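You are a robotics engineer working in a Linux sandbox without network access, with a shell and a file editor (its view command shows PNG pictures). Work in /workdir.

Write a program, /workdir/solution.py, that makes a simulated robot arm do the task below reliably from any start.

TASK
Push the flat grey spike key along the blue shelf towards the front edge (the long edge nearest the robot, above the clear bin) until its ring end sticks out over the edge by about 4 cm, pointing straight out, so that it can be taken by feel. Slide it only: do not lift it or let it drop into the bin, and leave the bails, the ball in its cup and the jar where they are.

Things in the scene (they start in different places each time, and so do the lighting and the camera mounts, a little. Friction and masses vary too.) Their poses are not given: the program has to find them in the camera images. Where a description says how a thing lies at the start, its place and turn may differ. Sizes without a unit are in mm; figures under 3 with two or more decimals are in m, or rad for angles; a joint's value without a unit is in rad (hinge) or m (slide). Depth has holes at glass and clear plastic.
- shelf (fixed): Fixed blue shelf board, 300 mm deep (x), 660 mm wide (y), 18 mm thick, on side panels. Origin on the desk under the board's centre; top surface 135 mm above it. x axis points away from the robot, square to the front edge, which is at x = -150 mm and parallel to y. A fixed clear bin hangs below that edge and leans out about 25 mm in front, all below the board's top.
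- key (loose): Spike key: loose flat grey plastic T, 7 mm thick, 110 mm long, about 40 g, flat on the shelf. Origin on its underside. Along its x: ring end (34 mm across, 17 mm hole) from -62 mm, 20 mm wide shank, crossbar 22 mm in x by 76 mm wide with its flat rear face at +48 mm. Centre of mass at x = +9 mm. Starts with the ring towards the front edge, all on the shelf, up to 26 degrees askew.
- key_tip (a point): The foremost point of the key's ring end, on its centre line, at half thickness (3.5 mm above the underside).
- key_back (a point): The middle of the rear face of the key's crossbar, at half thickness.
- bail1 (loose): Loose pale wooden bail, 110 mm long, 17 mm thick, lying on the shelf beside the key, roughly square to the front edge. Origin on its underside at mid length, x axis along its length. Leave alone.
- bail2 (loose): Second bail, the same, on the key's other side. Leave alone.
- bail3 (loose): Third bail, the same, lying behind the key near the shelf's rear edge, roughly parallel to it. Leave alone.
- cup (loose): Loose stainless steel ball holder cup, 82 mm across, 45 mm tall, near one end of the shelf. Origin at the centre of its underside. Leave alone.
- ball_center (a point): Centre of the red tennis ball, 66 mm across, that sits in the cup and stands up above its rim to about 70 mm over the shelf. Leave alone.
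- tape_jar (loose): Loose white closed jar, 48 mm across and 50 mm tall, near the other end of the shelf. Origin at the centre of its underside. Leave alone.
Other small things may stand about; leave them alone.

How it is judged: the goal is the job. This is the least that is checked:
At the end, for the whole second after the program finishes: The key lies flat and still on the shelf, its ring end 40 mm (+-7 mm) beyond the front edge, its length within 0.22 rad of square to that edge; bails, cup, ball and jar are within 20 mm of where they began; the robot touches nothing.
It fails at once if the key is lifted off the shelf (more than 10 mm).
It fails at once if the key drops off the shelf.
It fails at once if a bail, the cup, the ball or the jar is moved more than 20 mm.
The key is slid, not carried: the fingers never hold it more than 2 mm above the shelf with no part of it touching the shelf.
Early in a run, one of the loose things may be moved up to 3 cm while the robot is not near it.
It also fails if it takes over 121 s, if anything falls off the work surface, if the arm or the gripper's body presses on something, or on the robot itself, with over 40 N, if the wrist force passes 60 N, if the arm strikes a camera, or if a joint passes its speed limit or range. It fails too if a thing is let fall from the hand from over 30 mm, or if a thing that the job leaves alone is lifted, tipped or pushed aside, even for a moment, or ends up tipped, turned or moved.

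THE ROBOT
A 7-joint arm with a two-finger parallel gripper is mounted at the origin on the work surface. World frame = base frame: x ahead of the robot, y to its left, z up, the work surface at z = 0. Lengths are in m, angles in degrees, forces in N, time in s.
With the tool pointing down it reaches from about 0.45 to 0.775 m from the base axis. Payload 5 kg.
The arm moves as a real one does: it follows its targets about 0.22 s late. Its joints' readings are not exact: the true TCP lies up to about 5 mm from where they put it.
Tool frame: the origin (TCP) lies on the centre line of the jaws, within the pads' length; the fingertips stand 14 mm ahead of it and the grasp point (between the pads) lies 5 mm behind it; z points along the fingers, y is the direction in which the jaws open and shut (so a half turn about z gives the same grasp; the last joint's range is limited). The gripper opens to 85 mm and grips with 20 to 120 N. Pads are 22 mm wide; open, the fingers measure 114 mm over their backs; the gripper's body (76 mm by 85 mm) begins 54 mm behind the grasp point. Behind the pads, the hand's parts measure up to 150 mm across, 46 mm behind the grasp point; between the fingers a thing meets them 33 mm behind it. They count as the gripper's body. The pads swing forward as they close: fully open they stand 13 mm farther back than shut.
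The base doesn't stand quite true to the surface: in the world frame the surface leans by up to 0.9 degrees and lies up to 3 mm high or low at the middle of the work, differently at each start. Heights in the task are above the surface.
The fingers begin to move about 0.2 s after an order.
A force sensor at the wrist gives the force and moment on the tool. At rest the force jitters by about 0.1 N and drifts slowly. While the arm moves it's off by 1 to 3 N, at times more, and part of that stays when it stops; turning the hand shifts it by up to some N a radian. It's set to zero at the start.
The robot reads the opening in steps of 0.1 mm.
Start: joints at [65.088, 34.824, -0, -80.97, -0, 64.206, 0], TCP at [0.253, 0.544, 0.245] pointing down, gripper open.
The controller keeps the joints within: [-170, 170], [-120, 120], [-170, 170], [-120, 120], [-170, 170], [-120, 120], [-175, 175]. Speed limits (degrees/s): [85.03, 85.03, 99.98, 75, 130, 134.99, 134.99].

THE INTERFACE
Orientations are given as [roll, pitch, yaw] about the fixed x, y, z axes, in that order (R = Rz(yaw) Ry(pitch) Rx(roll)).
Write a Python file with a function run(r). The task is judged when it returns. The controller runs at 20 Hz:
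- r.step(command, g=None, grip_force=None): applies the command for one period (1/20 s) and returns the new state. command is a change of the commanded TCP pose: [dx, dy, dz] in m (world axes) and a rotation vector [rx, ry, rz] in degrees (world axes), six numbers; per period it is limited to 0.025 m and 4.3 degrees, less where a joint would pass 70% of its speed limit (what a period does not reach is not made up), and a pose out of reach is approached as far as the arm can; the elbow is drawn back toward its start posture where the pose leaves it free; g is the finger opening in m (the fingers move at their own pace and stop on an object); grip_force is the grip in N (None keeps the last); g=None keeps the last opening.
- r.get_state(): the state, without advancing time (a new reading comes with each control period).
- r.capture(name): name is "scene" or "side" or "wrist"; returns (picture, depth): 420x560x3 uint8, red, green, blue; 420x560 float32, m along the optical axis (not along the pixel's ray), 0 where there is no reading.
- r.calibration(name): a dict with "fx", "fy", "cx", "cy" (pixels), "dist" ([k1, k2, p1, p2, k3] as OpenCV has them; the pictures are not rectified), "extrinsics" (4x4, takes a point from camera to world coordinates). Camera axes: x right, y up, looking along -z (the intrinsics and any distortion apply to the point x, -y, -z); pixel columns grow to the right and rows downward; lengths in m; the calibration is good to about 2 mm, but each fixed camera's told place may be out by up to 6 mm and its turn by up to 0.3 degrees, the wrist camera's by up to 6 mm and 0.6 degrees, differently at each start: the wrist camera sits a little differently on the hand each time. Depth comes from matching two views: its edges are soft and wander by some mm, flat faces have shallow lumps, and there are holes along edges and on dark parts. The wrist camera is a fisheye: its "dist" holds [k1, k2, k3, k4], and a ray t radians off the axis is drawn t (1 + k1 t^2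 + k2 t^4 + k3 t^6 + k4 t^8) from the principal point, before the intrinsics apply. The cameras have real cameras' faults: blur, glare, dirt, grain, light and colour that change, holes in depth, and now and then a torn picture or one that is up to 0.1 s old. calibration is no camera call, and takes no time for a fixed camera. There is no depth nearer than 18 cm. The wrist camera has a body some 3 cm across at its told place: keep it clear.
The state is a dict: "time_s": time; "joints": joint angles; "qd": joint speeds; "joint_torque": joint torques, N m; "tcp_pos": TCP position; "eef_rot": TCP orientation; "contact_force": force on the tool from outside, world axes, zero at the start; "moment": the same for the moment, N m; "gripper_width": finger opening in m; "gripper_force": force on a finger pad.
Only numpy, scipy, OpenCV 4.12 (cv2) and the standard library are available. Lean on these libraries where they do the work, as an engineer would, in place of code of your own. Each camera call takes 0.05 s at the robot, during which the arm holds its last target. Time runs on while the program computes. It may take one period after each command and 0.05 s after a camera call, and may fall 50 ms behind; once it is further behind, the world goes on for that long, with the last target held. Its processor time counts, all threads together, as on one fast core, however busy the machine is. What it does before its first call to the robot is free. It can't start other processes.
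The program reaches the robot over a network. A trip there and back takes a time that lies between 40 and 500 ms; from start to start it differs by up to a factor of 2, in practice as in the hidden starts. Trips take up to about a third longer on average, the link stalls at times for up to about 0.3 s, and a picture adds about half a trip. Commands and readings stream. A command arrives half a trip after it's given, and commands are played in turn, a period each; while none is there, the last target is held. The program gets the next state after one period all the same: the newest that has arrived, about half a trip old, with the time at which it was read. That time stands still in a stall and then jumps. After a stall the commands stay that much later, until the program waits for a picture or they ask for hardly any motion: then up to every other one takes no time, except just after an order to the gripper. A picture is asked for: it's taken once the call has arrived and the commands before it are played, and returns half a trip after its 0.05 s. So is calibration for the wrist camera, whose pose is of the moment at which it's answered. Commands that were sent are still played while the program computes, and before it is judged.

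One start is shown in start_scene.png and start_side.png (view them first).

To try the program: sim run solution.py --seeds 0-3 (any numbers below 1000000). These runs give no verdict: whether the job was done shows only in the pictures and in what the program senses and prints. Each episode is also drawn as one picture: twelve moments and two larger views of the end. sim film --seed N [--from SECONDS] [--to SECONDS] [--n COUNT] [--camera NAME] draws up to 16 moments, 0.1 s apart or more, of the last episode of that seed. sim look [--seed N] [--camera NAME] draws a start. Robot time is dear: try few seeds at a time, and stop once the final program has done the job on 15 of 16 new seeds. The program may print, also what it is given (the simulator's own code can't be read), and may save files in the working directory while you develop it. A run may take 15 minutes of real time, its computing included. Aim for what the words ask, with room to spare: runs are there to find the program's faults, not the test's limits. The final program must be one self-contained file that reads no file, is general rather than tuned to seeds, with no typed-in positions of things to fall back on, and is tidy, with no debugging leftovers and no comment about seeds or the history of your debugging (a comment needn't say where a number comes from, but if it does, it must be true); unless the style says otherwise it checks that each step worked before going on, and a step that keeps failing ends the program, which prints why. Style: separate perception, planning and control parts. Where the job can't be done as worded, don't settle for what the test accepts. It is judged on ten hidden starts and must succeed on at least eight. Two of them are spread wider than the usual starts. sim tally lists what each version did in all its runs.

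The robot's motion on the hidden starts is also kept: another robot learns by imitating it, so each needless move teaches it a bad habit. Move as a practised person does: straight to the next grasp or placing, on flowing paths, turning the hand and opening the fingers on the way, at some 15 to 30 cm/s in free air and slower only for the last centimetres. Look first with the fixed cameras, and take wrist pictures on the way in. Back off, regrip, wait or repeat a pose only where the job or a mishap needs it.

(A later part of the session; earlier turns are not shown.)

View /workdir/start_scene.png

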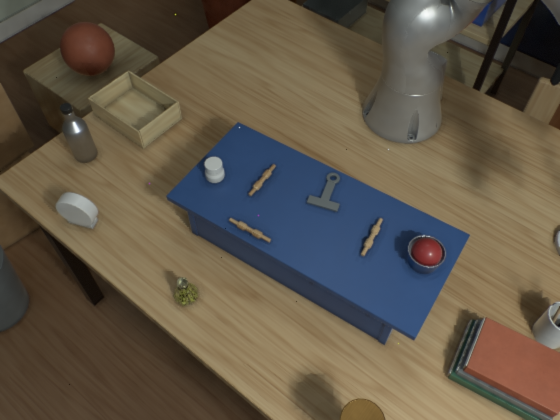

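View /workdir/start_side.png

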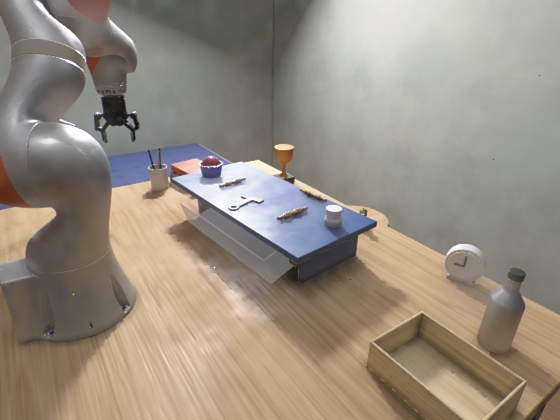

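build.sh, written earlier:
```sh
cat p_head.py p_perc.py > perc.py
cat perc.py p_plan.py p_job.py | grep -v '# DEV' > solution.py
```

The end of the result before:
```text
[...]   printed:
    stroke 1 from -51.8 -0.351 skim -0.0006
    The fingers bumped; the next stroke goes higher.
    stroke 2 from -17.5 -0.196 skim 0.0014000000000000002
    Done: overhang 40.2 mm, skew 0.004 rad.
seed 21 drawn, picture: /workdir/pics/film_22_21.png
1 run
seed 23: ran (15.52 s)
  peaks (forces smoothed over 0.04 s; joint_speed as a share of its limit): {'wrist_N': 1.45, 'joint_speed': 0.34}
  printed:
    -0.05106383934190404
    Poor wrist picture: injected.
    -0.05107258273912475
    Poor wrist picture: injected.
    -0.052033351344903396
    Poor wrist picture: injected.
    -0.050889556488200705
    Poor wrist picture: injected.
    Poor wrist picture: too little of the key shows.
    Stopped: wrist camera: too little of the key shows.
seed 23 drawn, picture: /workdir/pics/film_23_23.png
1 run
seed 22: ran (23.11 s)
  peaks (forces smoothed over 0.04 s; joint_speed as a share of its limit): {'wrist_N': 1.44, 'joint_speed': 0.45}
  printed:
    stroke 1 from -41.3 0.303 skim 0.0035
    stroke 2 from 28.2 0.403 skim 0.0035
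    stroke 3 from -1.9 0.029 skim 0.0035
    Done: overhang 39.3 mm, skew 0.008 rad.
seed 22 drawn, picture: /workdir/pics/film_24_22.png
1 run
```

```bash
cd /workdir; sed -i 's/M\[0\]<=4/M[0]<=0/' fC.py; sim run fC.py --seeds 23
```

View /workdir/pics/film_23_23.png

```text
seed 23: ran (16.65 s)
  peaks (forces smoothed over 0.04 s; joint_speed as a share of its limit): {'wrist_N': 1.45, 'joint_speed': 0.34}
  printed:
    stroke 1 from -51.1 -0.254 skim 0.0035
    stroke 2 from 51.3 -0.001 skim 0.0035
    Done: overhang 39.9 mm, skew -0.003 rad.
seed 23 drawn, picture: /workdir/pics/film_25_23.png
1 run
```

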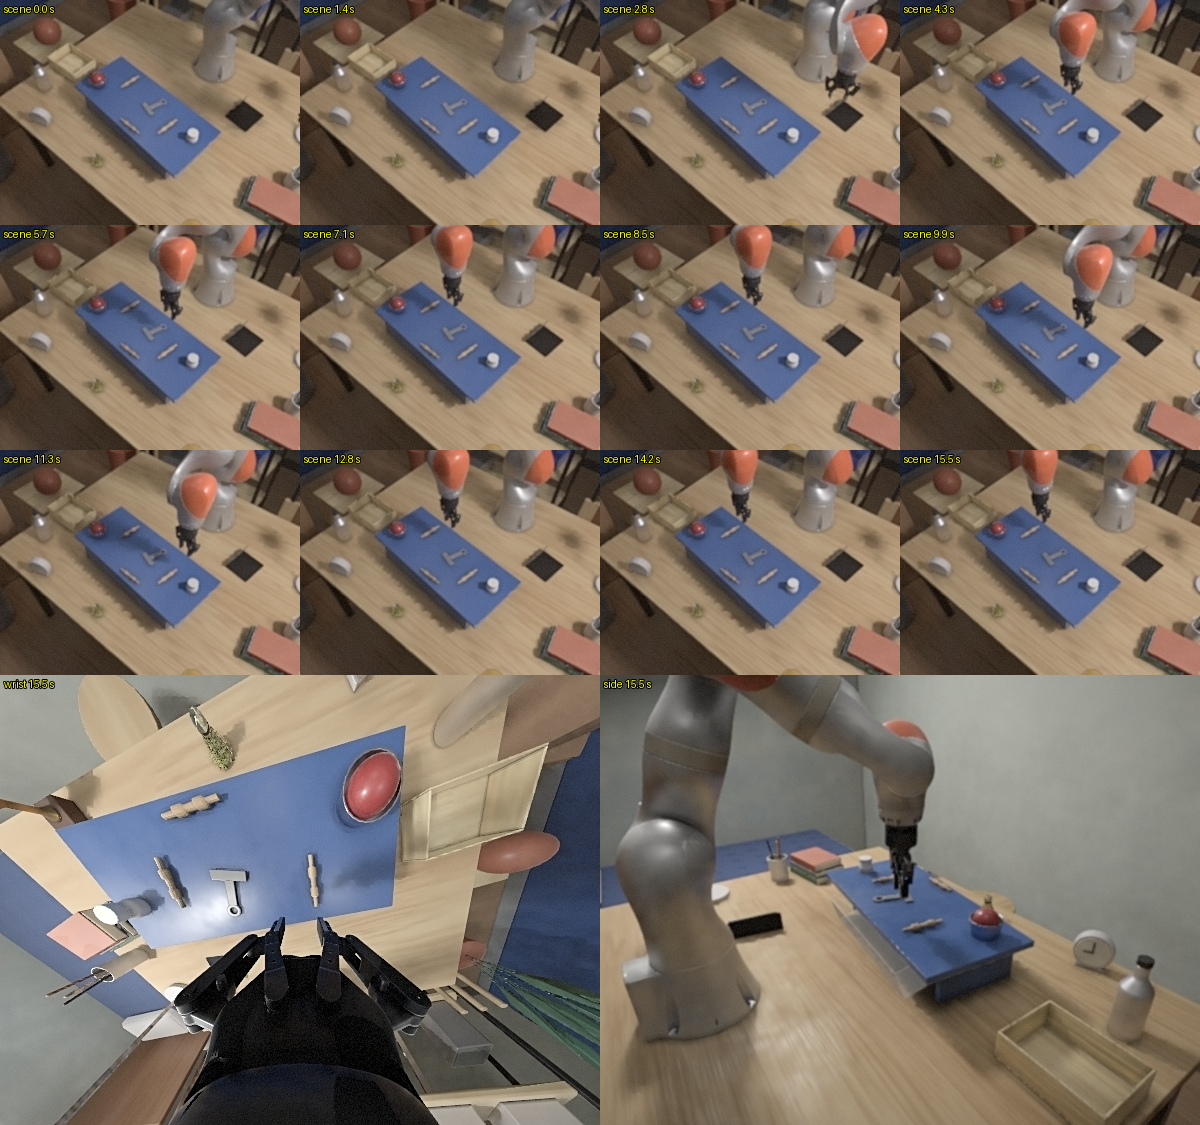

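```bash
cd /workdir; cat solution.py; awk 'length>110' solution.py
```

```text
"""Push the spike key along the shelf until its ring end overhangs the front edge.

The half-open fingers stand behind the crossbar and push it at two points, so the
key follows the hand like a cart and can be steered square to the edge. The
fingertips skim the board without touching it: one wrist picture shows the board,
the key and the hand itself, which fixes all three relative to each other.

Units are m, rad, N and s. Parts: perception, planning, control, and the job.
"""
from dataclasses import dataclass, replace

import cv2
import numpy as np
from scipy.interpolate import BPoly
from scipy.optimize import least_squares
from scipy.spatial.transform import Rotation

cv2.setNumThreads(1)

SHELF_DEPTH, SHELF_WIDTH, SHELF_TOP = 0.300, 0.660, 0.135

# The key, along and across its own x axis.
KEY_TIP, KEY_CENTRE, KEY_BACK, KEY_THICKNESS = -0.062, 0.009, 0.048, 0.007
RING_RADIUS, HOLE_RADIUS, SHANK_HALF = 0.017, 0.0085, 0.010
RING_CENTRE = KEY_TIP + RING_RADIUS
BAR_FRONT, BAR_HALF = 0.026, 0.038

# The hand at the opening used for pushing.
OPENING = 0.048
FINGERTIP = 0.01135     # ahead of the TCP
PAD_HALF = 0.011        # half a pad's width
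FINGER_BACK = 0.040     # from the centre line to a finger's back

OVERHANG = 0.040
OVERHANG_TOLERANCE, SKEW_TOLERANCE = 0.004, 0.12
PERIOD = 0.05


class Failure(Exception):
    """A step did not work; the message says why."""


def unit(angle):
    return np.stack([np.cos(angle), np.sin(angle)], -1)


def turned(points, angle):
    """Plane points (..., 2) turned about the origin."""
    c, s = np.cos(angle), np.sin(angle)
    return np.asarray(points) @ np.array([[c, s], [-s, c]])


def grid(xs, ys):
    return np.stack(np.meshgrid(xs, ys), -1)


def transform(rotation, translation):
    pose = np.eye(4)
    pose[:3, :3], pose[:3, 3] = rotation.as_matrix(), translation
    return pose


@dataclass(frozen=True)
class Shelf:
    """The board's frame: origin on top, mid front edge; x inwards, y along the edge."""
    origin: np.ndarray
    yaw: float
    slope: np.ndarray

    def world(self, points, height=0.0):
        offset = turned(points, self.yaw)
        z = self.origin[2] + offset @ self.slope + height
        return np.concatenate([self.origin[:2] + offset, z[..., None]], -1)

    def local(self, points):
        """Plane coordinates of world points, and their heights over the board."""
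        offset = points[..., :2] - self.origin[:2]
        return turned(offset, -self.yaw), points[..., 2] - self.origin[2] - offset @ self.slope


@dataclass(frozen=True)
class Key:
    """The key's pose in the shelf frame; at yaw 0 the ring points straight out."""
    xy: np.ndarray
    yaw: float

    def point(self, along):
        return self.xy + along * unit(self.yaw)

    def local(self, points):
        return turned(points - self.xy, -self.yaw)

    @property
    def overhang(self):
        return -self.point(KEY_TIP)[0]


def on_key(points, margin=0.0):
    """Whether points given in the key's frame lie on it, or within `margin` of it."""
    x, y = points[..., 0], np.abs(points[..., 1])
    ring = np.hypot(x - RING_CENTRE, y)
    shank = (x > RING_CENTRE) & (x < KEY_BACK) & (y < SHANK_HALF + margin)
    bar = (x > BAR_FRONT - margin) & (x < KEY_BACK + margin) & (y < BAR_HALF + margin)
    return ((ring < RING_RADIUS + margin) | shank | bar) & (ring > HOLE_RADIUS - margin)


# ---------------------------------------------------------------- perception

@dataclass(frozen=True)
class View:
    """One picture with its camera model."""
    colour: np.ndarray
    depth: np.ndarray
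    lens: dict
    pose: np.ndarray
    fisheye: bool

    @property
    def model(self):
        lens = self.lens
        matrix = np.array([[lens["fx"], 0, lens["cx"]], [0, lens["fy"], lens["cy"]], [0, 0, 1.0]])
        return matrix, np.asarray(lens["dist"], float)

    @property
    def axes(self):
        """The camera's axes as OpenCV has them."""
        return self.pose[:3, :3] * [1, -1, -1]

    def pixels(self, points):
        seen = (points.reshape(-1, 3) - self.pose[:3, 3]) @ self.axes
        if self.fisheye:
            rays = seen[:, None, :2] / np.maximum(seen[:, None, 2:], 1e-3)
            pixels = cv2.fisheye.distortPoints(rays, *self.model)
        else:
            pixels = cv2.projectPoints(seen, np.zeros(3), np.zeros(3), *self.model)[0]
        return pixels.reshape(*points.shape[:-1], 2)

    def at(self, pixels):
        """Colours at a (rows, columns, 2) array of pixel positions."""
        return cv2.remap(self.colour, pixels.astype(np.float32), None, cv2.INTER_LINEAR)

    def cloud(self, stride=3):
        """World points and colours of the pixels that have a depth."""
        rows, columns = np.multiply(np.nonzero(self.depth[::stride, ::stride]), stride)
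        if not len(rows):
            raise Failure("the picture has no depth")
        undistort = cv2.fisheye.undistortPoints if self.fisheye else cv2.undistortPoints
        rays = undistort(np.c_[columns, rows].astype(float)[:, None], *self.model)[:, 0]
        seen = np.c_[rays, np.ones(len(rays))] * self.depth[rows, columns, None]
        return seen @ self.axes.T + self.pose[:3, 3], self.colour[rows, columns]


def blueness(colour):
    """Positive on the board, near zero on grey, negative on wood, whatever the shade."""
    return (colour[..., 2] - colour[..., 0]) / (colour.sum(-1) + 20)


def balanced(view):
    """The view without its colour cast: grey lies about midway between board and desk."""
    points, colours = view.cloud(stride=4)
    tint = np.log((colours[:, 2] + 1) / (colours[:, 0] + 1))
    board, desk = (tint[np.abs(points[:, 2] - z) < 0.025] for z in (SHELF_TOP, 0.0))
    if min(len(board), len(desk)) < 50:
        return view
    cast = np.clip((np.median(board) + np.median(desk)) / 2 - 0.07, -0.4, 0.4)
    return replace(view, colour=view.colour * np.exp([cast / 2, 0, -cast / 2], dtype=np.float32))


def linear(colour):
    return (colour / 255) ** 2.2


def fit_plane(points, about):
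    """Slope of a nearly level plane and its height at `about`, strays left out."""
    design = np.c_[points[:, :2] - about, np.ones(len(points))]
    error = points[:, 2] - np.median(points[:, 2])
    for limit in (0.012, 0.007, 0.005):
        keep = np.abs(error) < limit
        plane = np.linalg.lstsq(design[keep], points[keep, 2], rcond=None)[0]
        error = points[:, 2] - design @ plane
    return plane[:2], plane[2]


def edge_points(edges, counts):
    """Evenly spaced points on (start, end) edges, and a short step along the edge at each."""
    points = np.vstack([np.linspace(start, end, n) for (start, end), n in zip(edges, counts)])
    steps = np.repeat(edges[:, 1] - edges[:, 0], counts, axis=0)
    return points, 0.001 * steps / np.linalg.norm(steps, axis=1, keepdims=True)


def with_mirror_image(edges):
    """Edges and their mirror images in y, with the same sense of rotation."""
    mirrored = edges[:, ::-1].copy()
    mirrored[..., 1] *= -1
    return np.concatenate([edges, mirrored])


class Outline:
    """A model outline as drawn into a picture, linearised in its parameters.

    `draw(p)` gives the pixels of the outline's points and of a step further along,
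    going round the thing clockwise in the picture.
    """

    def __init__(self, draw, p):
        self.pixels, ahead = draw(p)
        along = (ahead - self.pixels) / np.linalg.norm(ahead - self.pixels, axis=1, keepdims=True)
        self.normals = along[:, ::-1] * [1, -1]
        self.jacobian = np.stack([np.sum((draw(p + step)[0] - self.pixels) * self.normals, 1) / 1e-5
                                  for step in 1e-5 * np.eye(len(p))], 1)

    def profiles(self, view, offsets):
        """Colours across the outline, from inside to outside."""
        return view.at(self.pixels[:, None] + offsets[:, None] * self.normals[:, None])


def steepest(profiles, offsets, sigma=0.8):
    """Place of the sharpest rise in each row of `profiles`."""
    smooth = cv2.GaussianBlur(profiles, (0, 1), sigma / (offsets[1] - offsets[0]),
                              borderType=cv2.BORDER_REPLICATE)
    rise = np.gradient(smooth, axis=1)
    near = np.abs(offsets - offsets[rise.argmax(1), None]) < 3 * sigma
    weight = np.clip(rise - 0.5 * rise.max(1, keepdims=True), 0, None) * near + 1e-12
    return weight @ offsets / weight.sum(1)


def midway(profiles, offsets):
    """Middle of the rise in each row of `profiles`, however blurred it is."""
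    low, high = profiles[:, :4].mean(1, keepdims=True), profiles[:, -4:].mean(1, keepdims=True)
    risen = np.clip((profiles - low) / np.maximum(high - low, 1e-6), -0.1, 1.1)
    return offsets[-1] + (offsets[1] - offsets[0]) * (0.5 - risen.sum(1))


def align(view, draw, start, spread, rising, clear, reaches, share, name):
    """Parameters that lay an outline on the picture's edges.

    `spread` is each parameter's expected distance from zero, `rising(colours)` grows
    outwards across the edge, and `clear(inside, outside)` picks the points where the
    edge shows. `reaches` are the search distances (pixels) of three passes, after which
    `share` of the outline must match. A common offset along the normals takes up the
    bias from blur.
    """
    p = np.array(start, float)
    scale = np.r_[spread, 0.3]
    for reach, locate in zip(reaches, (steepest, midway, midway)):
        outline = Outline(draw, p)
        offsets = np.arange(-reach, reach + 0.1, 0.25)
        colours = outline.profiles(view, offsets)
        use = clear(colours[:, :4].mean(1), colours[:, -4:].mean(1))
        if use.mean() < share:
            raise Failure(f"too little of the {name} shows")
        found = locate(rising(colours[use]), offsets)
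        design = np.c_[outline.jacobian[use], np.ones(len(found))] * scale
        before = np.r_[p, 0] / scale
        fit = least_squares(lambda x: np.r_[0.3 * np.arcsinh((design @ x - found) / 0.3), 0.5 * (before + x)],
                            np.zeros(len(scale)), method="lm", ftol=1e-5)
        p += (fit.x * scale)[:-1]
    misfit = np.abs(design @ fit.x - found)
    if np.sum(misfit < 1.0) < max(0.7 * len(found), share * len(use)):
        raise Failure(f"the {name} does not match its outline")
    return p


# One half of the hand's silhouette at OPENING as the wrist camera sees it (tool frame, mm).
HAND_EDGES = with_mirror_image(0.001 * np.array([
    [[11.9, 27.9, -74.1], [11.3, 36.0, -85.4]],     # shoulder of the body
    [[12.8, 2.9, -61.2], [13.1, 14.1, -60.4]],      # palm
    [[-9.0, 24.0, 11.4], [8.0, 23.8, 11.4]],        # end of the pad
    [[10.0, 26.0, 10.4], [10.2, 30.0, 10.5]],       # fingertip
    [[7.8, 37.7, -3.0], [7.9, 37.6, -15.0]],        # back of the finger
    [[14.4, 48.5, -36.0], [14.1, 52.4, -36.7]],     # knuckle
    [[14.9, 55.1, -44.6], [16.2, 63.7, -84.7]],     # outer link
]))
HAND_COUNTS = [8, 10, 10, 6, 6, 5, 20] * 2


def find_mount(view, told):
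    """The wrist camera's true pose in the tool frame, from where it sees the hand."""
    points, steps = edge_points(HAND_EDGES, HAND_COUNTS)

    def mount(p):
        return transform(Rotation.from_rotvec(p[3:]) * Rotation.from_matrix(told[:3, :3]), told[:3, 3] + p[:3])

    def draw(p):
        return replace(view, pose=mount(p)).pixels(np.stack([points, points + steps]))

    # Rough search over the camera's place for the most contrast along the outline.
    outline = Outline(draw, np.zeros(6))
    offsets = np.arange(-32, 32.1, 0.5)
    light = np.log(outline.profiles(view, offsets).sum(-1) + 30)
    contrast = np.clip(np.roll(light, -4, 1) - np.roll(light, 4, 1), -0.5, 0.5)
    shifts = np.mgrid[-8:9, -8:9, -8:9].reshape(3, -1).T * 0.001
    columns = np.clip(np.rint(2 * shifts @ outline.jacobian[:, :3].T).astype(int), -60, 60) + 64
    shift = shifts[contrast[np.arange(len(points)), columns].sum(1).argmax()]

    p = align(view, draw, np.r_[shift, 0, 0, 0], [0.003] * 3 + [0.004] * 3,
              lambda colours: linear(colours).sum(-1),
              lambda inside, outside: outside.sum(-1) > 1.4 * inside.sum(-1) + 15,
              (4.5, 4.5, 4.5), 0.3, "hand")
    if np.linalg.norm(p[:3]) > 0.009 or np.linalg.norm(p[3:]) > 0.025:
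        raise Failure("the hand is not where the wrist camera should see it")
    return mount(p)


def without_hand(view, mount):
    """The view with the hand painted black."""
    half = len(HAND_EDGES) // 2
    right = HAND_EDGES[1:half].reshape(-1, 3)
    line = replace(view, pose=mount).pixels(np.vstack([right[::-1] * [1, -1, 1], right]))
    bottom = len(view.colour)
    polygon = [np.vstack([[line[0, 0], bottom], line, [line[-1, 0], bottom]]).round().astype(np.int32)]
    colour = cv2.fillPoly(view.colour.copy(), polygon, 0)
    return replace(view, colour=cv2.polylines(colour, polygon, True, 0, 5))


def find_board(view):
    """Rough frame of the board: the largest blue patch at the board's height."""
    points, colours = view.cloud()
    level = (np.abs(points[:, 2] - SHELF_TOP) < 0.03) & (np.abs(points[:, :2]).max(1) < 1.2)
    points = points[level & (blueness(colours) > 0.05)]
    if len(points) < 500:
        raise Failure("no blue board in the picture")
    cells = tuple(((points[:, :2] + 1.2) / 0.015).astype(int).T)
    filled = np.zeros((161, 161), np.uint8)
    filled[cells] = 1
    labels = cv2.connectedComponents(filled)[1][cells]
    points = points[labels == np.bincount(labels).argmax()]
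    middle = points[:, :2].mean(0)
    slope, height = fit_plane(points, middle)
    flat = np.abs(points[:, 2] - height - (points[:, :2] - middle) @ slope) < 0.006
    centre, size, angle = cv2.minAreaRect(points[flat, :2].astype(np.float32))
    if abs(min(size) - SHELF_DEPTH) > 0.04 or abs(max(size) - SHELF_WIDTH) > 0.08:
        raise Failure("the blue patch is not the size of the shelf")
    yaw = np.radians(angle) + (np.pi / 2 if size[0] > size[1] else 0)
    inwards = unit(yaw) * np.sign(unit(yaw) @ centre)
    front = centre - inwards * SHELF_DEPTH / 2
    return Shelf(np.r_[front, height + (front - middle) @ slope], np.arctan2(*inwards[::-1]), slope)


def level_board(view, shelf):
    """The frame set onto the plane that the depth picture shows."""
    points, colours = view.cloud()
    xy, height = shelf.local(points)
    inner = (np.abs(xy - [SHELF_DEPTH / 2, 0]) < [0.13, 0.25]).all(1)
    points = points[inner & (np.abs(height) < 0.03) & (blueness(colours) > 0.05)]
    if len(points) < 300:
        raise Failure("too little depth on the board")
    slope, height = fit_plane(points, shelf.origin[:2])
    return Shelf(np.r_[shelf.origin[:2], height], shelf.yaw, slope)


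def fit_board(view, shelf):
    """Refine the board's frame on its four edges, seen from above."""
    end, side = SHELF_WIDTH / 2, SHELF_WIDTH / 2 - 0.01
    edges = np.array([[[0, -side], [0, side]], [[0.01, end], [SHELF_DEPTH - 0.01, end]],
                      [[SHELF_DEPTH, side], [SHELF_DEPTH, -side]], [[SHELF_DEPTH - 0.01, -end], [0.01, -end]]])
    points, steps = edge_points(edges, [100, 30, 80, 30])
< truncated lines 358-365 >
...[points, points + steps]))),
                       np.zeros(6), [0.05, 0.05, 0.003, 0.1, 0.004, 0.004],
                       lambda colours: colours[..., 0] - colours[..., 2], clear, (18, 5, 3.5), 0.35, "board"))


def search_key(view, shelf, min_score):
    """Best match of the key's shape among the grey parts of the board, or None."""
    cell = 0.0025
    xs, ys = np.arange(-0.07, SHELF_DEPTH, cell), np.arange(-0.27, 0.27, cell)
    colours = view.at(view.pixels(shelf.world(grid(xs, ys), KEY_THICKNESS / 2)))
    blue = blueness(colours)
    board = cv2.morphologyEx(cv2.GaussianBlur(blue, (0, 0), 1), cv2.MORPH_CLOSE, np.ones((19, 19)))
    grey = np.clip((0.85 * board - blue) / (0.4 * np.maximum(board, 0.05)), 0, 1)
    grey[(blue < -0.6 * np.median(board)) | (colours.sum(-1) < 20)] = 0
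    grey[:, xs < 0.003] = 0
    patch = np.arange(-28, 29) * cell
    best = (min_score, None)
    for yaw in np.radians(np.arange(-48, 49, 6)):
        shape = on_key(turned(grid(patch, patch), -yaw)).astype(np.float32)
        template = shape - cv2.GaussianBlur(shape, (0, 0), 3, borderType=cv2.BORDER_CONSTANT)
        scores = cv2.matchTemplate(grey, template, cv2.TM_CCORR) / np.sum(template * shape)
        _, score, _, (column, row) = cv2.minMaxLoc(scores)
        if score > best[0]:
            best = (score, Key(np.array([xs[column], ys[row]]) - patch[0], yaw))
    return best[1]


def fit_key(view, shelf, key):
    """Refine the key's pose on its silhouette against the blue board."""
    ring = RING_RADIUS * unit(np.linspace(np.pi, 1.1, 15)) + [RING_CENTRE, 0]
    edges = with_mirror_image(np.concatenate([np.stack([ring[:-1], ring[1:]], 1), [
        [[RING_CENTRE + 0.021, SHANK_HALF], [BAR_FRONT - 0.007, SHANK_HALF]],
        [[BAR_FRONT, SHANK_HALF + 0.007], [BAR_FRONT, BAR_HALF - 0.003]],
        [[BAR_FRONT + 0.003, BAR_HALF], [KEY_BACK - 0.003, BAR_HALF]],
        [[KEY_BACK, BAR_HALF - 0.003], [KEY_BACK, 0.001]]]]))
    points, steps = edge_points(edges, ([1] * 14 + [22, 10, 8, 18]) * 2)
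    on_board = (key.xy + turned(points, key.yaw))[:, 0] > 0.006
    points, steps = points[on_board], steps[on_board]
    if len(points) < 40:
        raise Failure("the key is not on the board")
    # A wall that faces the camera ends at its foot; the others hide behind their top.
    camera = key.local(shelf.local(view.pose[:3, 3])[0])
    facing = np.sum((camera - points) * turned(steps, np.pi / 2), 1) > 0
    heights = np.where(facing, 0.0, KEY_THICKNESS)

    def draw(p):
        flat = key.xy + p[:2] + turned(np.stack([points, points + steps]), key.yaw + p[2])
        return view.pixels(shelf.world(flat, heights))

    def clear(inside, outside):
        step = blueness(outside) - blueness(inside)
        return step > max(0.03, 0.4 * np.percentile(step, 85))

    p = align(view, draw, np.zeros(3), [0.05, 0.05, 1.0], blueness, clear, (5, 3, 3), 0.6, "key")
    return Key(key.xy + p[:2], key.yaw + p[2])


def find_obstacles(view, shelf, key):
    """Shelf-frame points of the bails and other warm-coloured things on the board."""
    cell = 0.003
    cells = grid(np.arange(0.01, SHELF_DEPTH - 0.005, cell), np.arange(-0.32, 0.32, cell))
    colours = view.at(view.pixels(shelf.world(cells, 0.008)))
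    light = colours.sum(-1)
    wood = (blueness(colours) < -0.06) & (light > 0.7 * np.median(light))
    wood &= ~on_key(key.local(cells), 0.006)
    _, labels, stats, _ = cv2.connectedComponentsWithStats(wood.astype(np.uint8))
    wood &= stats[labels, cv2.CC_STAT_AREA] * cell ** 2 > 4e-4
    return cells[wood]


@dataclass(frozen=True)
class Scene:
    shelf: Shelf
    key: Key
    obstacles: np.ndarray = None


def see_from_afar(view):
    """The rough layout, from the fixed camera."""
    view = balanced(view)
    shelf = find_board(view)
    return Scene(shelf, search_key(view, shelf, 0.45))


def see_from_hand(view, tool, told_mount, rough_shelf):
    """The exact layout relative to the fingers, from the wrist camera."""
    mount = find_mount(view, told_mount)
    view = balanced(replace(without_hand(view, mount), pose=tool @ mount))
    level = level_board(view, rough_shelf)
    shelf = fit_board(view, level)
    key = search_key(view, shelf, 0.25)
    if key is None:
        raise Failure("no key found on the shelf")
    key = fit_key(view, shelf, key)
    obstacles = find_obstacles(view, shelf, key)
    # Depth and outline each give the board's height: they must agree, and their mean is used.
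    _, difference = level.local(shelf.world(key.xy))
    if abs(difference) > 0.005 or abs(shelf.world(key.xy)[2] - SHELF_TOP) > 0.018:
        raise Failure("the board's height is uncertain")
    return Scene(replace(shelf, origin=shelf.origin - [0, 0, difference / 2]), key, obstacles)


# ------------------------------------------------------------------ planning
# A hand pose is [x, y, z, yaw] of the TCP in the world, with the fingers pointing down.

SKIM = 0.0035           # fingertips over the board while they push
LOOK_HEIGHT = 0.10      # fingertips over the board for a wrist picture
MIN_RADIUS = 0.45       # of the TCP from the base axis
TURN_RADIUS = 0.05      # the tightest turn that the pushed key is asked to follow
CLEARANCE = 0.003       # to the things that are left alone
SHOULDER_HEIGHT, ARM_LENGTH, WRIST_TO_TCP = 0.36, 0.82, 0.286
TURN_RATE, ELBOW_RATE = 1.1, 0.7


def hand_pose(shelf, xy, yaw, height):
    """The pose with the fingertips at a place in the shelf frame."""
    place = shelf.world(xy, height + FINGERTIP)
    return np.concatenate([place, np.asarray(shelf.yaw + yaw)[..., None]], -1)


def look_pose(shelf, key, aside):
    """A pose from which the wrist camera sees the key, or else the board, past the fingers."""
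    xy, yaw = np.array([0.04, aside]), 0.0
    if key is not None:
        xy, yaw = xy + [max(0.0, -key.overhang - 0.03), key.xy[1]], key.yaw
    pose = hand_pose(shelf, xy, yaw, LOOK_HEIGHT)
    pose[:2] *= max(1.0, MIN_RADIUS / np.hypot(*pose[:2]))
    return pose


def bezier(*controls):
    return BPoly(np.array(controls)[:, None], [0, 1])(np.linspace(0, 1, 100))


def up(height):
    return np.array([0, 0, height, 0])


def travel(start, goal):
    """A low arch through free air."""
    third = (goal - start) / 3
    arch = up(0.25 * np.hypot(*third[:2]))
    return bezier(start, start + third + arch, goal - third + arch, goal)


def descend(start, goal):
    """Over the key, then straight down onto `goal`."""
    return bezier(start, start + (goal - start) * [0.5, 0.5, 0.1, 0.7], goal + up(0.05), goal)


def withdraw(start, direction, goal):
    """Off the key's crossbar (straight up if `direction` is 0), and on to `goal`."""
    away = np.r_[-direction * unit(start[3]), 0, 0]
    return bezier(start, start + 0.02 * away + up(0.005), start + 0.02 * away + up(0.07), goal)


@dataclass(frozen=True)
class Stroke:
    """One slide of the key: hand poses, direction along the key's x axis, expected result."""
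    path: np.ndarray
    direction: int
    result: Key


def steer(key, overhang):
    """Key poses that bring it to `overhang`, turning it square on the way."""
    centre = key.point(KEY_CENTRE)
    distance = KEY_CENTRE - KEY_TIP - overhang - centre[0]
    share = np.clip(np.linspace(0, 1, 60) / 0.8, 0, 1)
    limit = 0.8 * abs(distance) / (1.5 * TURN_RADIUS)
    yaws = key.yaw - np.clip(key.yaw, -limit, limit) * share ** 2 * (3 - 2 * share)
    moves = np.cumsum(np.vstack([[0, 0], unit((yaws[1:] + yaws[:-1]) / 2)]), 0)
    centres = centre + moves * distance / moves[-1, 0]
    return [Key(c - KEY_CENTRE * unit(yaw), yaw) for c, yaw in zip(centres, yaws)]


def plan_stroke(scene, skim):
    """The next slide: normally the push, or a draw back if the key has no room left."""
    key = scene.key
    keys, direction = steer(key, OVERHANG), -1
    if abs(keys[-1].yaw) > SKEW_TOLERANCE / 2:
        keys, direction = steer(key, min(key.overhang, OVERHANG) - 0.03), 1
    elif keys[-1].point(KEY_CENTRE)[0] > key.point(KEY_CENTRE)[0]:
        direction = 1
    contact = KEY_BACK + PAD_HALF if direction < 0 else BAR_FRONT - PAD_HALF
    if any(on_key(k.local(scene.obstacles), CLEARANCE).any() for k in keys[::3]):
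        raise Failure("something lies in the key's way")
    for gap in (0.010, 0.007, 0.004):
        hands = [Key(key.point(contact - direction * gap), key.yaw)]
        hands += [Key(k.point(contact), k.yaw) for k in keys]
        size = [PAD_HALF + CLEARANCE, FINGER_BACK + CLEARANCE]
        if not any((np.abs(h.local(scene.obstacles)) < size).all(1).any() for h in hands[::3]):
            path = np.array([hand_pose(scene.shelf, h.xy, h.yaw, skim) for h in hands])
            return Stroke(path, direction, keys[-1])
    raise Failure("no room for the fingers at the key's crossbar")


def elbow_bend(path):
    """The elbow's angle along a path; it turns fast where the arm is nearly straight."""
    span = np.hypot(np.hypot(path[:, 0], path[:, 1]), path[:, 2] + WRIST_TO_TCP - SHOULDER_HEIGHT)
    if span.max() > 0.99 * ARM_LENGTH:
        raise Failure("the pose is out of reach")
    return 2 * np.arccos(span / ARM_LENGTH)


def timed(path, speed, speed_up, slow_down):
    """One pose per period along a path, with smooth ramps of the given durations."""
    change = np.abs(np.diff(path, axis=0))
    steps = np.max([np.linalg.norm(change[:, :3], axis=1), change[:, 3] * speed / TURN_RATE,
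                    np.abs(np.diff(elbow_bend(path))) * speed / ELBOW_RATE], 0)
    arc = np.r_[0, np.cumsum(steps)]
    duration = max(arc[-1] / speed + (speed_up + slow_down) / 2, speed_up + slow_down)
    count = int(np.ceil(duration / PERIOD))
    t = (np.arange(count) + 0.5) * PERIOD
    ramp = np.minimum(1, np.minimum(t / speed_up, (count * PERIOD - t) / slow_down))
    done = np.cumsum(1 - np.cos(np.pi * ramp))
    return np.stack([np.interp(done / done[-1] * arc[-1], arc, axis) for axis in path.T], 1)


# ------------------------------------------------------------------- control

class Bumped(Failure):
    """The hand met more resistance than sliding the key can give."""


class Arm:
    """Streams hand poses to the robot and takes pictures."""

    def __init__(self, robot):
        self.robot = robot
        self.state = robot.get_state()
        self.target = np.r_[self.state["tcp_pos"], np.radians(self.state["eef_rot"][2])]
        self.lenses = {name: robot.calibration(name) for name in ("scene", "wrist")}
        self.told_mount = np.linalg.inv(self.tool) @ self.lenses["wrist"]["extrinsics"]

    @property
    def tool(self):
        return transform(Rotation.from_euler("xyz", self.state["eef_rot"], degrees=True), self.state["tcp_pos"])

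    def step(self, pose):
        change = pose - self.target
        self.state = self.robot.step([*change[:3], 0, 0, np.degrees(change[3])], g=OPENING)
        self.target = pose

    def follow(self, poses, force_limit=np.inf):
        rest = self.state["contact_force"]
        for pose in poses:
            self.step(pose)
            if np.linalg.norm(self.state["contact_force"] - rest) > force_limit:
                raise Bumped("the hand bumped into something")

    def settle(self):
        """Hold until the arm reports that it has all but arrived."""
        for _ in range(60):
            self.step(self.target)
            if (np.linalg.norm(self.state["tcp_pos"] - self.target[:3]) < 0.002
                    and abs(self.state["gripper_width"] - OPENING) < 0.001):
                return
        raise Failure("the hand did not reach its pose")

    def picture(self, name):
        colour, depth = self.robot.capture(name)
        self.state = self.robot.get_state()
        lens = self.lenses[name]
        return View(colour.astype(np.float32), depth, lens, lens["extrinsics"], name == "wrist")


# ----------------------------------------------------------------------- job

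MAX_STROKES = 5


def survey(arm):
    """The rough layout, before the arm moves."""
    for _ in range(4):
        try:
            return see_from_afar(arm.picture("scene"))
        except Failure as failure:
            reason = failure
    raise Failure(f"fixed camera: {reason}")


def inspect(arm, shelf, key):
    """The exact layout. A poor picture is taken again, then from aside to shift any glare."""
    for aside in (None, None, -0.08, 0.12, -0.15):
        if aside is not None:
            arm.follow(timed(travel(arm.target, look_pose(shelf, key, aside)), 0.2, 0.4, 0.4), 20.0)
        arm.settle()
        view = arm.picture("wrist")
        try:
            return see_from_hand(view, arm.tool, arm.told_mount, shelf)
        except Failure as failure:
            reason = failure
            print(f"Poor wrist picture: {reason}.")
    raise Failure(f"wrist camera: {reason}")


def slide(arm, shelf, stroke):
    """Carry out a stroke and rise to look at the key. False if the fingers bumped."""
    approach = timed(descend(arm.target, stroke.path[0]), 0.2, 0.35, 0.7)
    push = timed(stroke.path, 0.09, 0.4, 0.7)
    direction = stroke.direction
    try:
        arm.follow([*approach, *push, push[-1]], force_limit=10.0)
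    except Bumped:
        direction = 0
    arm.follow(timed(withdraw(arm.target, direction, look_pose(shelf, stroke.result, 0.0)), 0.2, 0.35, 0.45))
    return direction != 0


def is_placed(key):
    return abs(key.overhang - OVERHANG) < OVERHANG_TOLERANCE and abs(key.yaw) < SKEW_TOLERANCE


def place_key(arm):
    rough = survey(arm)
    arm.follow(timed(travel(arm.target, look_pose(rough.shelf, rough.key, 0.03)), 0.28, 0.5, 0.6), 20.0)
    scene = inspect(arm, rough.shelf, rough.key)
    skim = SKIM
    for _ in range(MAX_STROKES):
        if is_placed(scene.key):
            break
        before = scene.key
        stroke = plan_stroke(scene, skim)
        smooth = slide(arm, scene.shelf, stroke)
        scene = inspect(arm, scene.shelf, stroke.result)
        planned, moved = (abs(key.overhang - before.overhang) for key in (stroke.result, scene.key))
        if not smooth:
            print("The fingers bumped; the next stroke goes higher.")
            skim += 0.002
        elif planned > 0.01 and moved < 0.5 * planned:
            print("The fingers passed over the key; the next stroke goes lower.")
            skim -= 0.002
    outcome = f"overhang {1000 * scene.key.overhang:.1f} mm, skew {scene.key.yaw:.3f} rad"
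    if not is_placed(scene.key):
        raise Failure(f"the key is not in place after {MAX_STROKES} strokes ({outcome})")
    print(f"Done: {outcome}.")


def run(r):
    try:
        place_key(Arm(r))
    except Failure as failure:
        print(f"Stopped: {failure}.")
        return transform(Rotation.from_rotvec(p[3:]) * Rotation.from_matrix(told[:3, :3]), told[:3, 3] + p[:3])
                      [[SHELF_DEPTH, side], [SHELF_DEPTH, -side]], [[SHELF_DEPTH - 0.01, -end], [0.01, -end]]])
        return transform(Rotation.from_euler("xyz", self.state["eef_rot"], degrees=True), self.state["tcp_pos"])
```

```bash
cd /workdir; python3 - <<'E'
s=open('p_plan.py').read()
a=s.index('def steer('); b=s.index('def elbow_bend')
s=s[:a]+'''def steer(key, overhang, turning):
    """Key poses that bring it to `overhang`, squaring it over the first `turning` share."""
    centre = key.point(KEY_CENTRE)
    distance = KEY_CENTRE - KEY_TIP - overhang - centre[0]
    share = np.clip(np.linspace(0, 1, 60) / turning, 0, 1)
    limit = turning * abs(distance) / (1.5 * TURN_RADIUS)
    yaws = key.yaw - np.clip(key.yaw, -limit, limit) * share ** 2 * (3 - 2 * share)
    moves = np.cumsum(np.vstack([[0, 0], unit((yaws[1:] + yaws[:-1]) / 2)]), 0)
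    centres = centre + moves * distance / moves[-1, 0]
    return [Key(c - KEY_CENTRE * unit(yaw), yaw) for c, yaw in zip(centres, yaws)]


def plan_stroke(scene, skim):
    """The next slide: normally the push, or a draw back if the key has no room left."""
    key, obstacles = scene.key, scene.obstacles
    fingers = [PAD_HALF + CLEARANCE, FINGER_BACK + CLEARANCE]
    for turning, gap in product((0.8, 0.55, 0.4), (0.010, 0.007, 0.004)):
        keys = steer(key, OVERHANG, turning)
        if abs(keys[-1].yaw) > SKEW_TOLERANCE / 2:
            keys = steer(key, min(key.overhang, OVERHANG) - 0.03, turning)
        direction = 1 if keys[-1].point(KEY_CENTRE)[0] > key.point(KEY_CENTRE)[0] else -1
        contact = KEY_BACK + PAD_HALF if direction < 0 else BAR_FRONT - PAD_HALF
        hands = [Key(key.point(contact - direction * gap), key.yaw)]
        hands += [Key(k.point(contact), k.yaw) for k in keys]
        if not (any(on_key(k.local(obstacles), CLEARANCE).any() for k in keys[::3])
                or any((np.abs(h.local(obstacles)) < fingers).all(1).any() for h in hands[::3])):
            path = np.array([hand_pose(scene.shelf, h.xy, h.yaw, skim) for h in hands])
            return Stroke(path, direction, keys[-1])
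    raise Failure("every way of sliding the key would touch something else")


'''+s[b:]
s=s.replace("MIN_RADIUS = 0.45","MIN_RADIUS = 0.43")
s=s.replace('''        return transform(Rotation.from_euler("xyz", self.state["eef_rot"], degrees=True), self.state["tcp_pos"])''','''        rotation = Rotation.from_euler("xyz", self.state["eef_rot"], degrees=True)
        return transform(rotation, self.state["tcp_pos"])''')
open('p_plan.py','w').write(s)
s=open('p_perc.py').read()
s=s.replace('''        return transform(Rotation.from_rotvec(p[3:]) * Rotation.from_matrix(told[:3, :3]), told[:3, 3] + p[:3])''','''        rotation = Rotation.from_rotvec(p[3:]) * Rotation.from_matrix(told[:3, :3])
        return transform(rotation, told[:3, 3] + p[:3])''')
s=s.replace('''    end, side = SHELF_WIDTH / 2, SHELF_WIDTH / 2 - 0.01
    edges = np.array([[[0, -side], [0, side]], [[0.01, end], [SHELF_DEPTH - 0.01, end]],
                      [[SHELF_DEPTH, side], [SHELF_DEPTH, -side]], [[SHELF_DEPTH - 0.01, -end], [0.01, -end]]])''','''    rear, end, side = SHELF_DEPTH, SHELF_WIDTH / 2, SHELF_WIDTH / 2 - 0.01
    edges = np.array([[[0, -side], [0, side]], [[0.01, end], [rear - 0.01, end]],
                      [[rear, side], [rear, -side]], [[rear - 0.01, -end], [0.01, -end]]])''')
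open('p_perc.py','w').write(s)
E
sed -i 's/^from dataclasses import dataclass, replace/&\nfrom itertools import product/' p_head.py; sh build.sh; sim run solution.py --seeds 100-107
```

```text
seed 100: ran (11.96 s)
  peaks (forces smoothed over 0.04 s; joint_speed as a share of its limit): {'wrist_N': 1.44, 'joint_speed': 0.35}
  printed:
    Done: overhang 39.4 mm, skew -0.002 rad.
seed 101: ran (12.56 s)
  peaks (forces smoothed over 0.04 s; joint_speed as a share of its limit): {'wrist_N': 1.48, 'joint_speed': 0.37}
  printed:
    Done: overhang 39.7 mm, skew 0.000 rad.
seed 102: ran (11.72 s, 0.1 s of it while the program computed)
  peaks (forces smoothed over 0.04 s; joint_speed as a share of its limit): {'wrist_N': 1.49, 'joint_speed': 0.31}
  printed:
    Done: overhang 40.1 mm, skew -0.002 rad.
seed 103: ran (13.35 s, 0.11 s of it while the program computed)
  peaks (forces smoothed over 0.04 s; joint_speed as a share of its limit): {'wrist_N': 1.49, 'joint_speed': 0.37}
  printed:
    Done: overhang 40.0 mm, skew 0.000 rad.
seed 104: ran (11.27 s)
  peaks (forces smoothed over 0.04 s; joint_speed as a share of its limit): {'wrist_N': 1.45, 'joint_speed': 0.34}
  printed:
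    Done: overhang 39.7 mm, skew -0.003 rad.
seed 105: ran (11.32 s)
  peaks (forces smoothed over 0.04 s; joint_speed as a share of its limit): {'wrist_N': 1.45, 'joint_speed': 0.4}
  printed:
    Done: overhang 39.8 mm, skew 0.000 rad.
seed 106: ran (12.88 s, 0.1 s of it while the program computed)
  peaks (forces smoothed over 0.04 s; joint_speed as a share of its limit): {'wrist_N': 2.44, 'joint_speed': 0.39}
  printed:
    Done: overhang 39.9 mm, skew 0.003 rad.
seed 107: ran (13.38 s)
  peaks (forces smoothed over 0.04 s; joint_speed as a share of its limit): {'wrist_N': 2.46, 'joint_speed': 0.39}
  printed:
    Done: overhang 39.6 mm, skew -0.000 rad.
seed 100 drawn, picture: /workdir/pics/film_33_100.png
seed 101 drawn, picture: /workdir/pics/film_33_101.png
seed 102 drawn, picture: /workdir/pics/film_33_102.png
seed 103 drawn, picture: /workdir/pics/film_33_103.png
seed 104 drawn, picture: /workdir/pics/film_33_104.png
seed 105 drawn, picture: /workdir/pics/film_33_105.png
seed 106 drawn, picture: /workdir/pics/film_33_106.png
seed 107 drawn, picture: /workdir/pics/film_33_107.png
8 run
```

```bash
cd /workdir; sim run solution.py --seeds 108-115 | grep -v drawn; cat > m.py <<'E'
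import cv2,glob,numpy as np
fs=[sorted(glob.glob('pics/film_*_%d.png'%s))[-1] for s in range(100,116)]
I=[cv2.imread(f) for f in fs]
t=[cv2.resize(i[740:980,130:470],None,fx=1.45,fy=1.45,interpolation=cv2.INTER_CUBIC) for i in I]
cv2.imwrite('pics/a.png',np.vstack([np.hstack(t[k:k+4]) for k in range(0,16,4)]))
t=[]
for i in I:
    a,b=i[:225,:300],i[450:675,900:1200]
    t.append(np.hstack([a[30:205,40:260],b[30:205,40:260]]))
cv2.imwrite('pics/b.png',np.vstack([np.hstack(t[k:k+4]) for k in range(0,16,4)]))
E
python3 m.py; sim tally | tail -12
```

View /workdir/pics/a.png

View /workdir/pics/b.png

```text
seed 108: ran (12.02 s)
  peaks (forces smoothed over 0.04 s; joint_speed as a share of its limit): {'wrist_N': 1.46, 'joint_speed': 0.36}
  printed:
    Done: overhang 39.9 mm, skew -0.000 rad.
seed 109: ran (12.75 s)
  peaks (forces smoothed over 0.04 s; joint_speed as a share of its limit): {'wrist_N': 1.47, 'joint_speed': 0.36}
  printed:
    Done: overhang 39.7 mm, skew -0.001 rad.
seed 110: ran (12.54 s, 0.05 s of it while the program computed)
  peaks (forces smoothed over 0.04 s; joint_speed as a share of its limit): {'wrist_N': 1.48, 'joint_speed': 0.38}
  printed:
    Done: overhang 39.2 mm, skew 0.001 rad.
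seed 111: ran (13.27 s)
  peaks (forces smoothed over 0.04 s; joint_speed as a share of its limit): {'wrist_N': 1.44, 'joint_speed': 0.38}
  printed:
    Done: overhang 40.0 mm, skew 0.004 rad.
seed 112: ran (12.06 s)
  peaks (forces smoothed over 0.04 s; joint_speed as a share of its limit): {'wrist_N': 1.46, 'joint_speed': 0.34}
  printed:
    Done: overhang 38.7 mm, skew 0.002 rad.
seed 113: ran (12.09 s)
  peaks (forces smoothed over 0.04 s; joint_speed as a share of its limit): {'wrist_N': 1.48, 'joint_speed': 0.41}
  printed:
    Done: overhang 39.7 mm, skew 0.007 rad.
seed 114: ran (13.09 s)
  peaks (forces smoothed over 0.04 s; joint_speed as a share of its limit): {'wrist_N': 1.5, 'joint_speed': 0.39}
  printed:
    Done: overhang 38.9 mm, skew -0.008 rad.
seed 115: ran (12.32 s)
  peaks (forces smoothed over 0.04 s; joint_speed as a share of its limit): {'wrist_N': 1.36, 'joint_speed': 0.34}
  printed:
    Done: overhang 39.5 mm, skew -0.000 rad.
8 run
version 2, x.py: 1 runs, on seeds 0; peak wrist force 61 N, highest fall 0 mm, largest shift of a thing to be left alone 0 mm
version 3, x.py: 1 runs, on seeds 0; peak wrist force 16 N, highest fall 0 mm, largest shift of a thing to be left alone 0 mm
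version 4, x.py: 4 runs, on seeds 1-4; peak wrist force 20 N, highest fall 0 mm, largest shift of a thing to be left alone 0 mm
version 5, x.py: 6 runs, on seeds 5-10; peak wrist force 28 N, highest fall 0 mm, largest shift of a thing to be left alone 0 mm
version 6, g2.py: 1 runs, on seeds 11; peak wrist force 0 N, highest fall 0 mm, largest shift of a thing to be left alone 0 mm
version 7, rec.py: 4 runs, on seeds 20-23; peak wrist force 2 N, highest fall 0 mm, largest shift of a thing to be left alone 0 mm
version 8, fA.py: 1 runs, on seeds 20; peak wrist force 2 N, highest fall 0 mm, largest shift of a thing to be left alone 0 mm
version 9, fB.py: 1 runs, on seeds 21; peak wrist force 19 N, highest fall 0 mm, largest shift of a thing to be left alone 0 mm
version 10, fC.py: 1 runs, on seeds 23; peak wrist force 1 N, highest fall 0 mm, largest shift of a thing to be left alone 0 mm
version 11, fD.py: 1 runs, on seeds 22; peak wrist force 1 N, highest fall 0 mm, largest shift of a thing to be left alone 0 mm
version 12, fC.py: 1 runs, on seeds 23; peak wrist force 1 N, highest fall 0 mm, largest shift of a thing to be left alone 0 mm
version 13, solution.py as it stands: 16 runs, on seeds 100-115; peak wrist force 2 N, highest fall 0 mm, largest shift of a thing to be left alone 0 mm
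```

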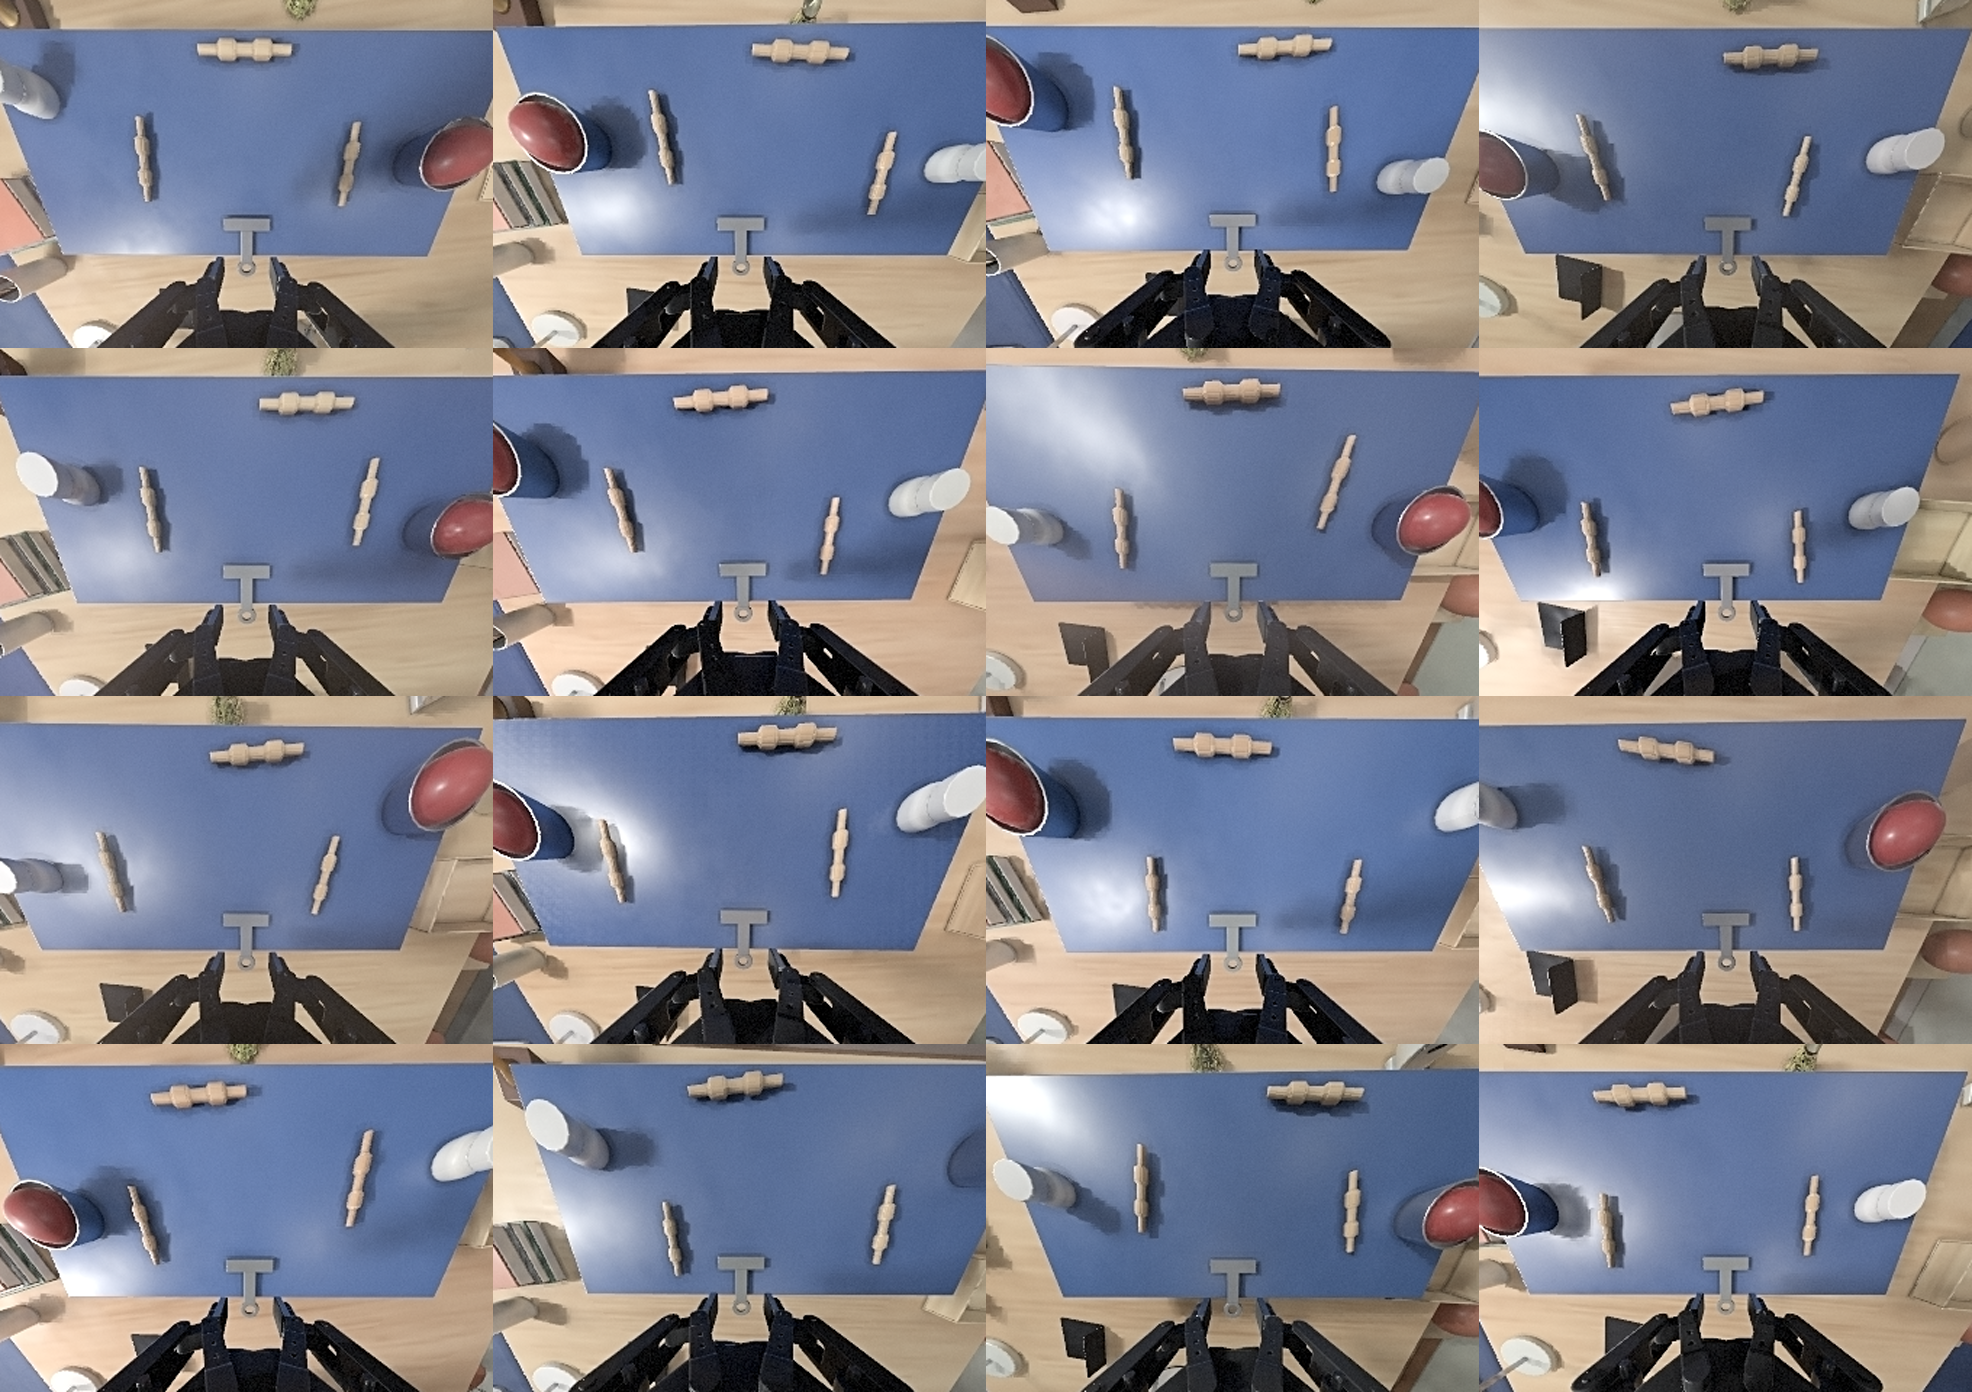

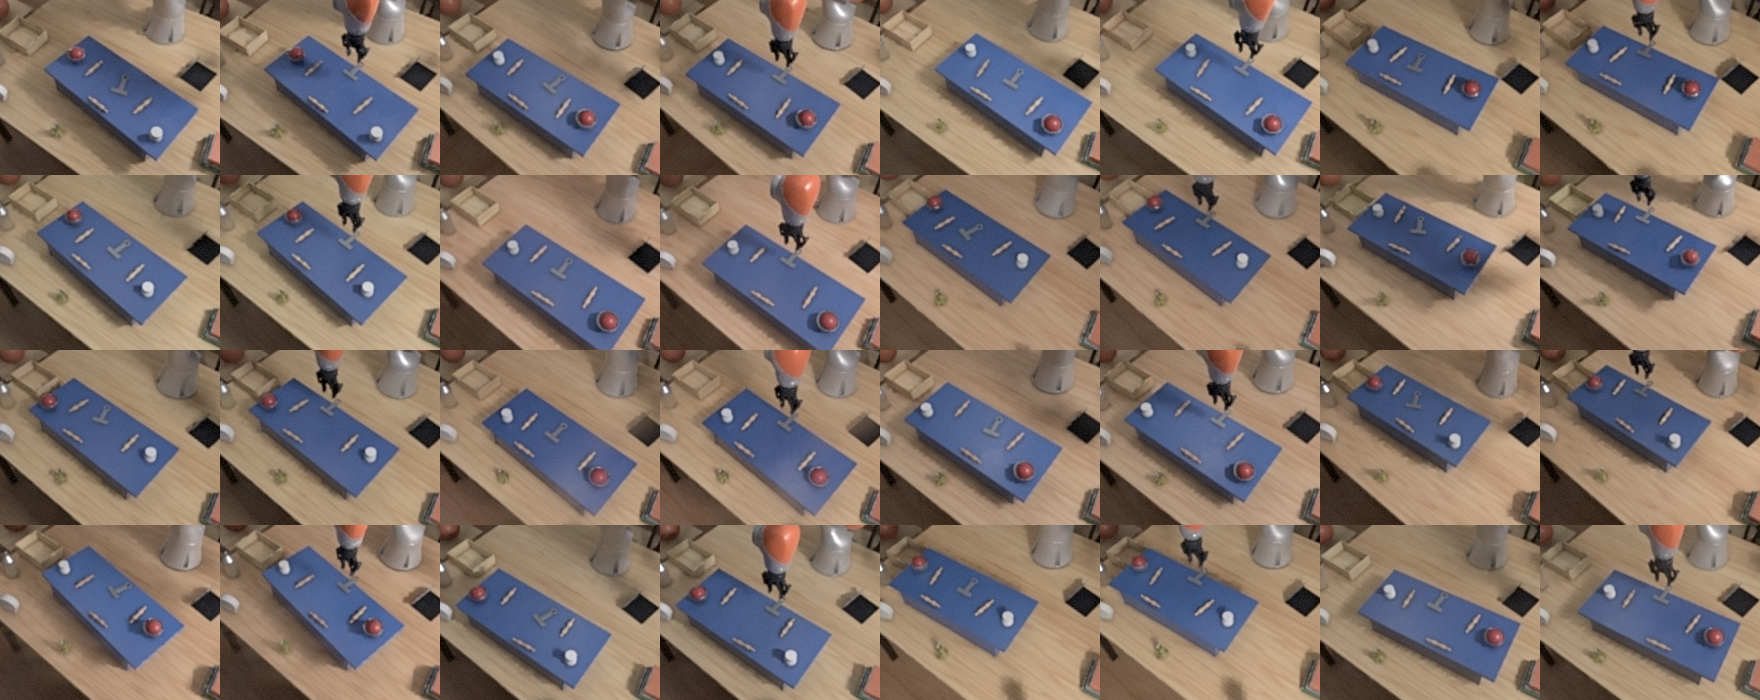

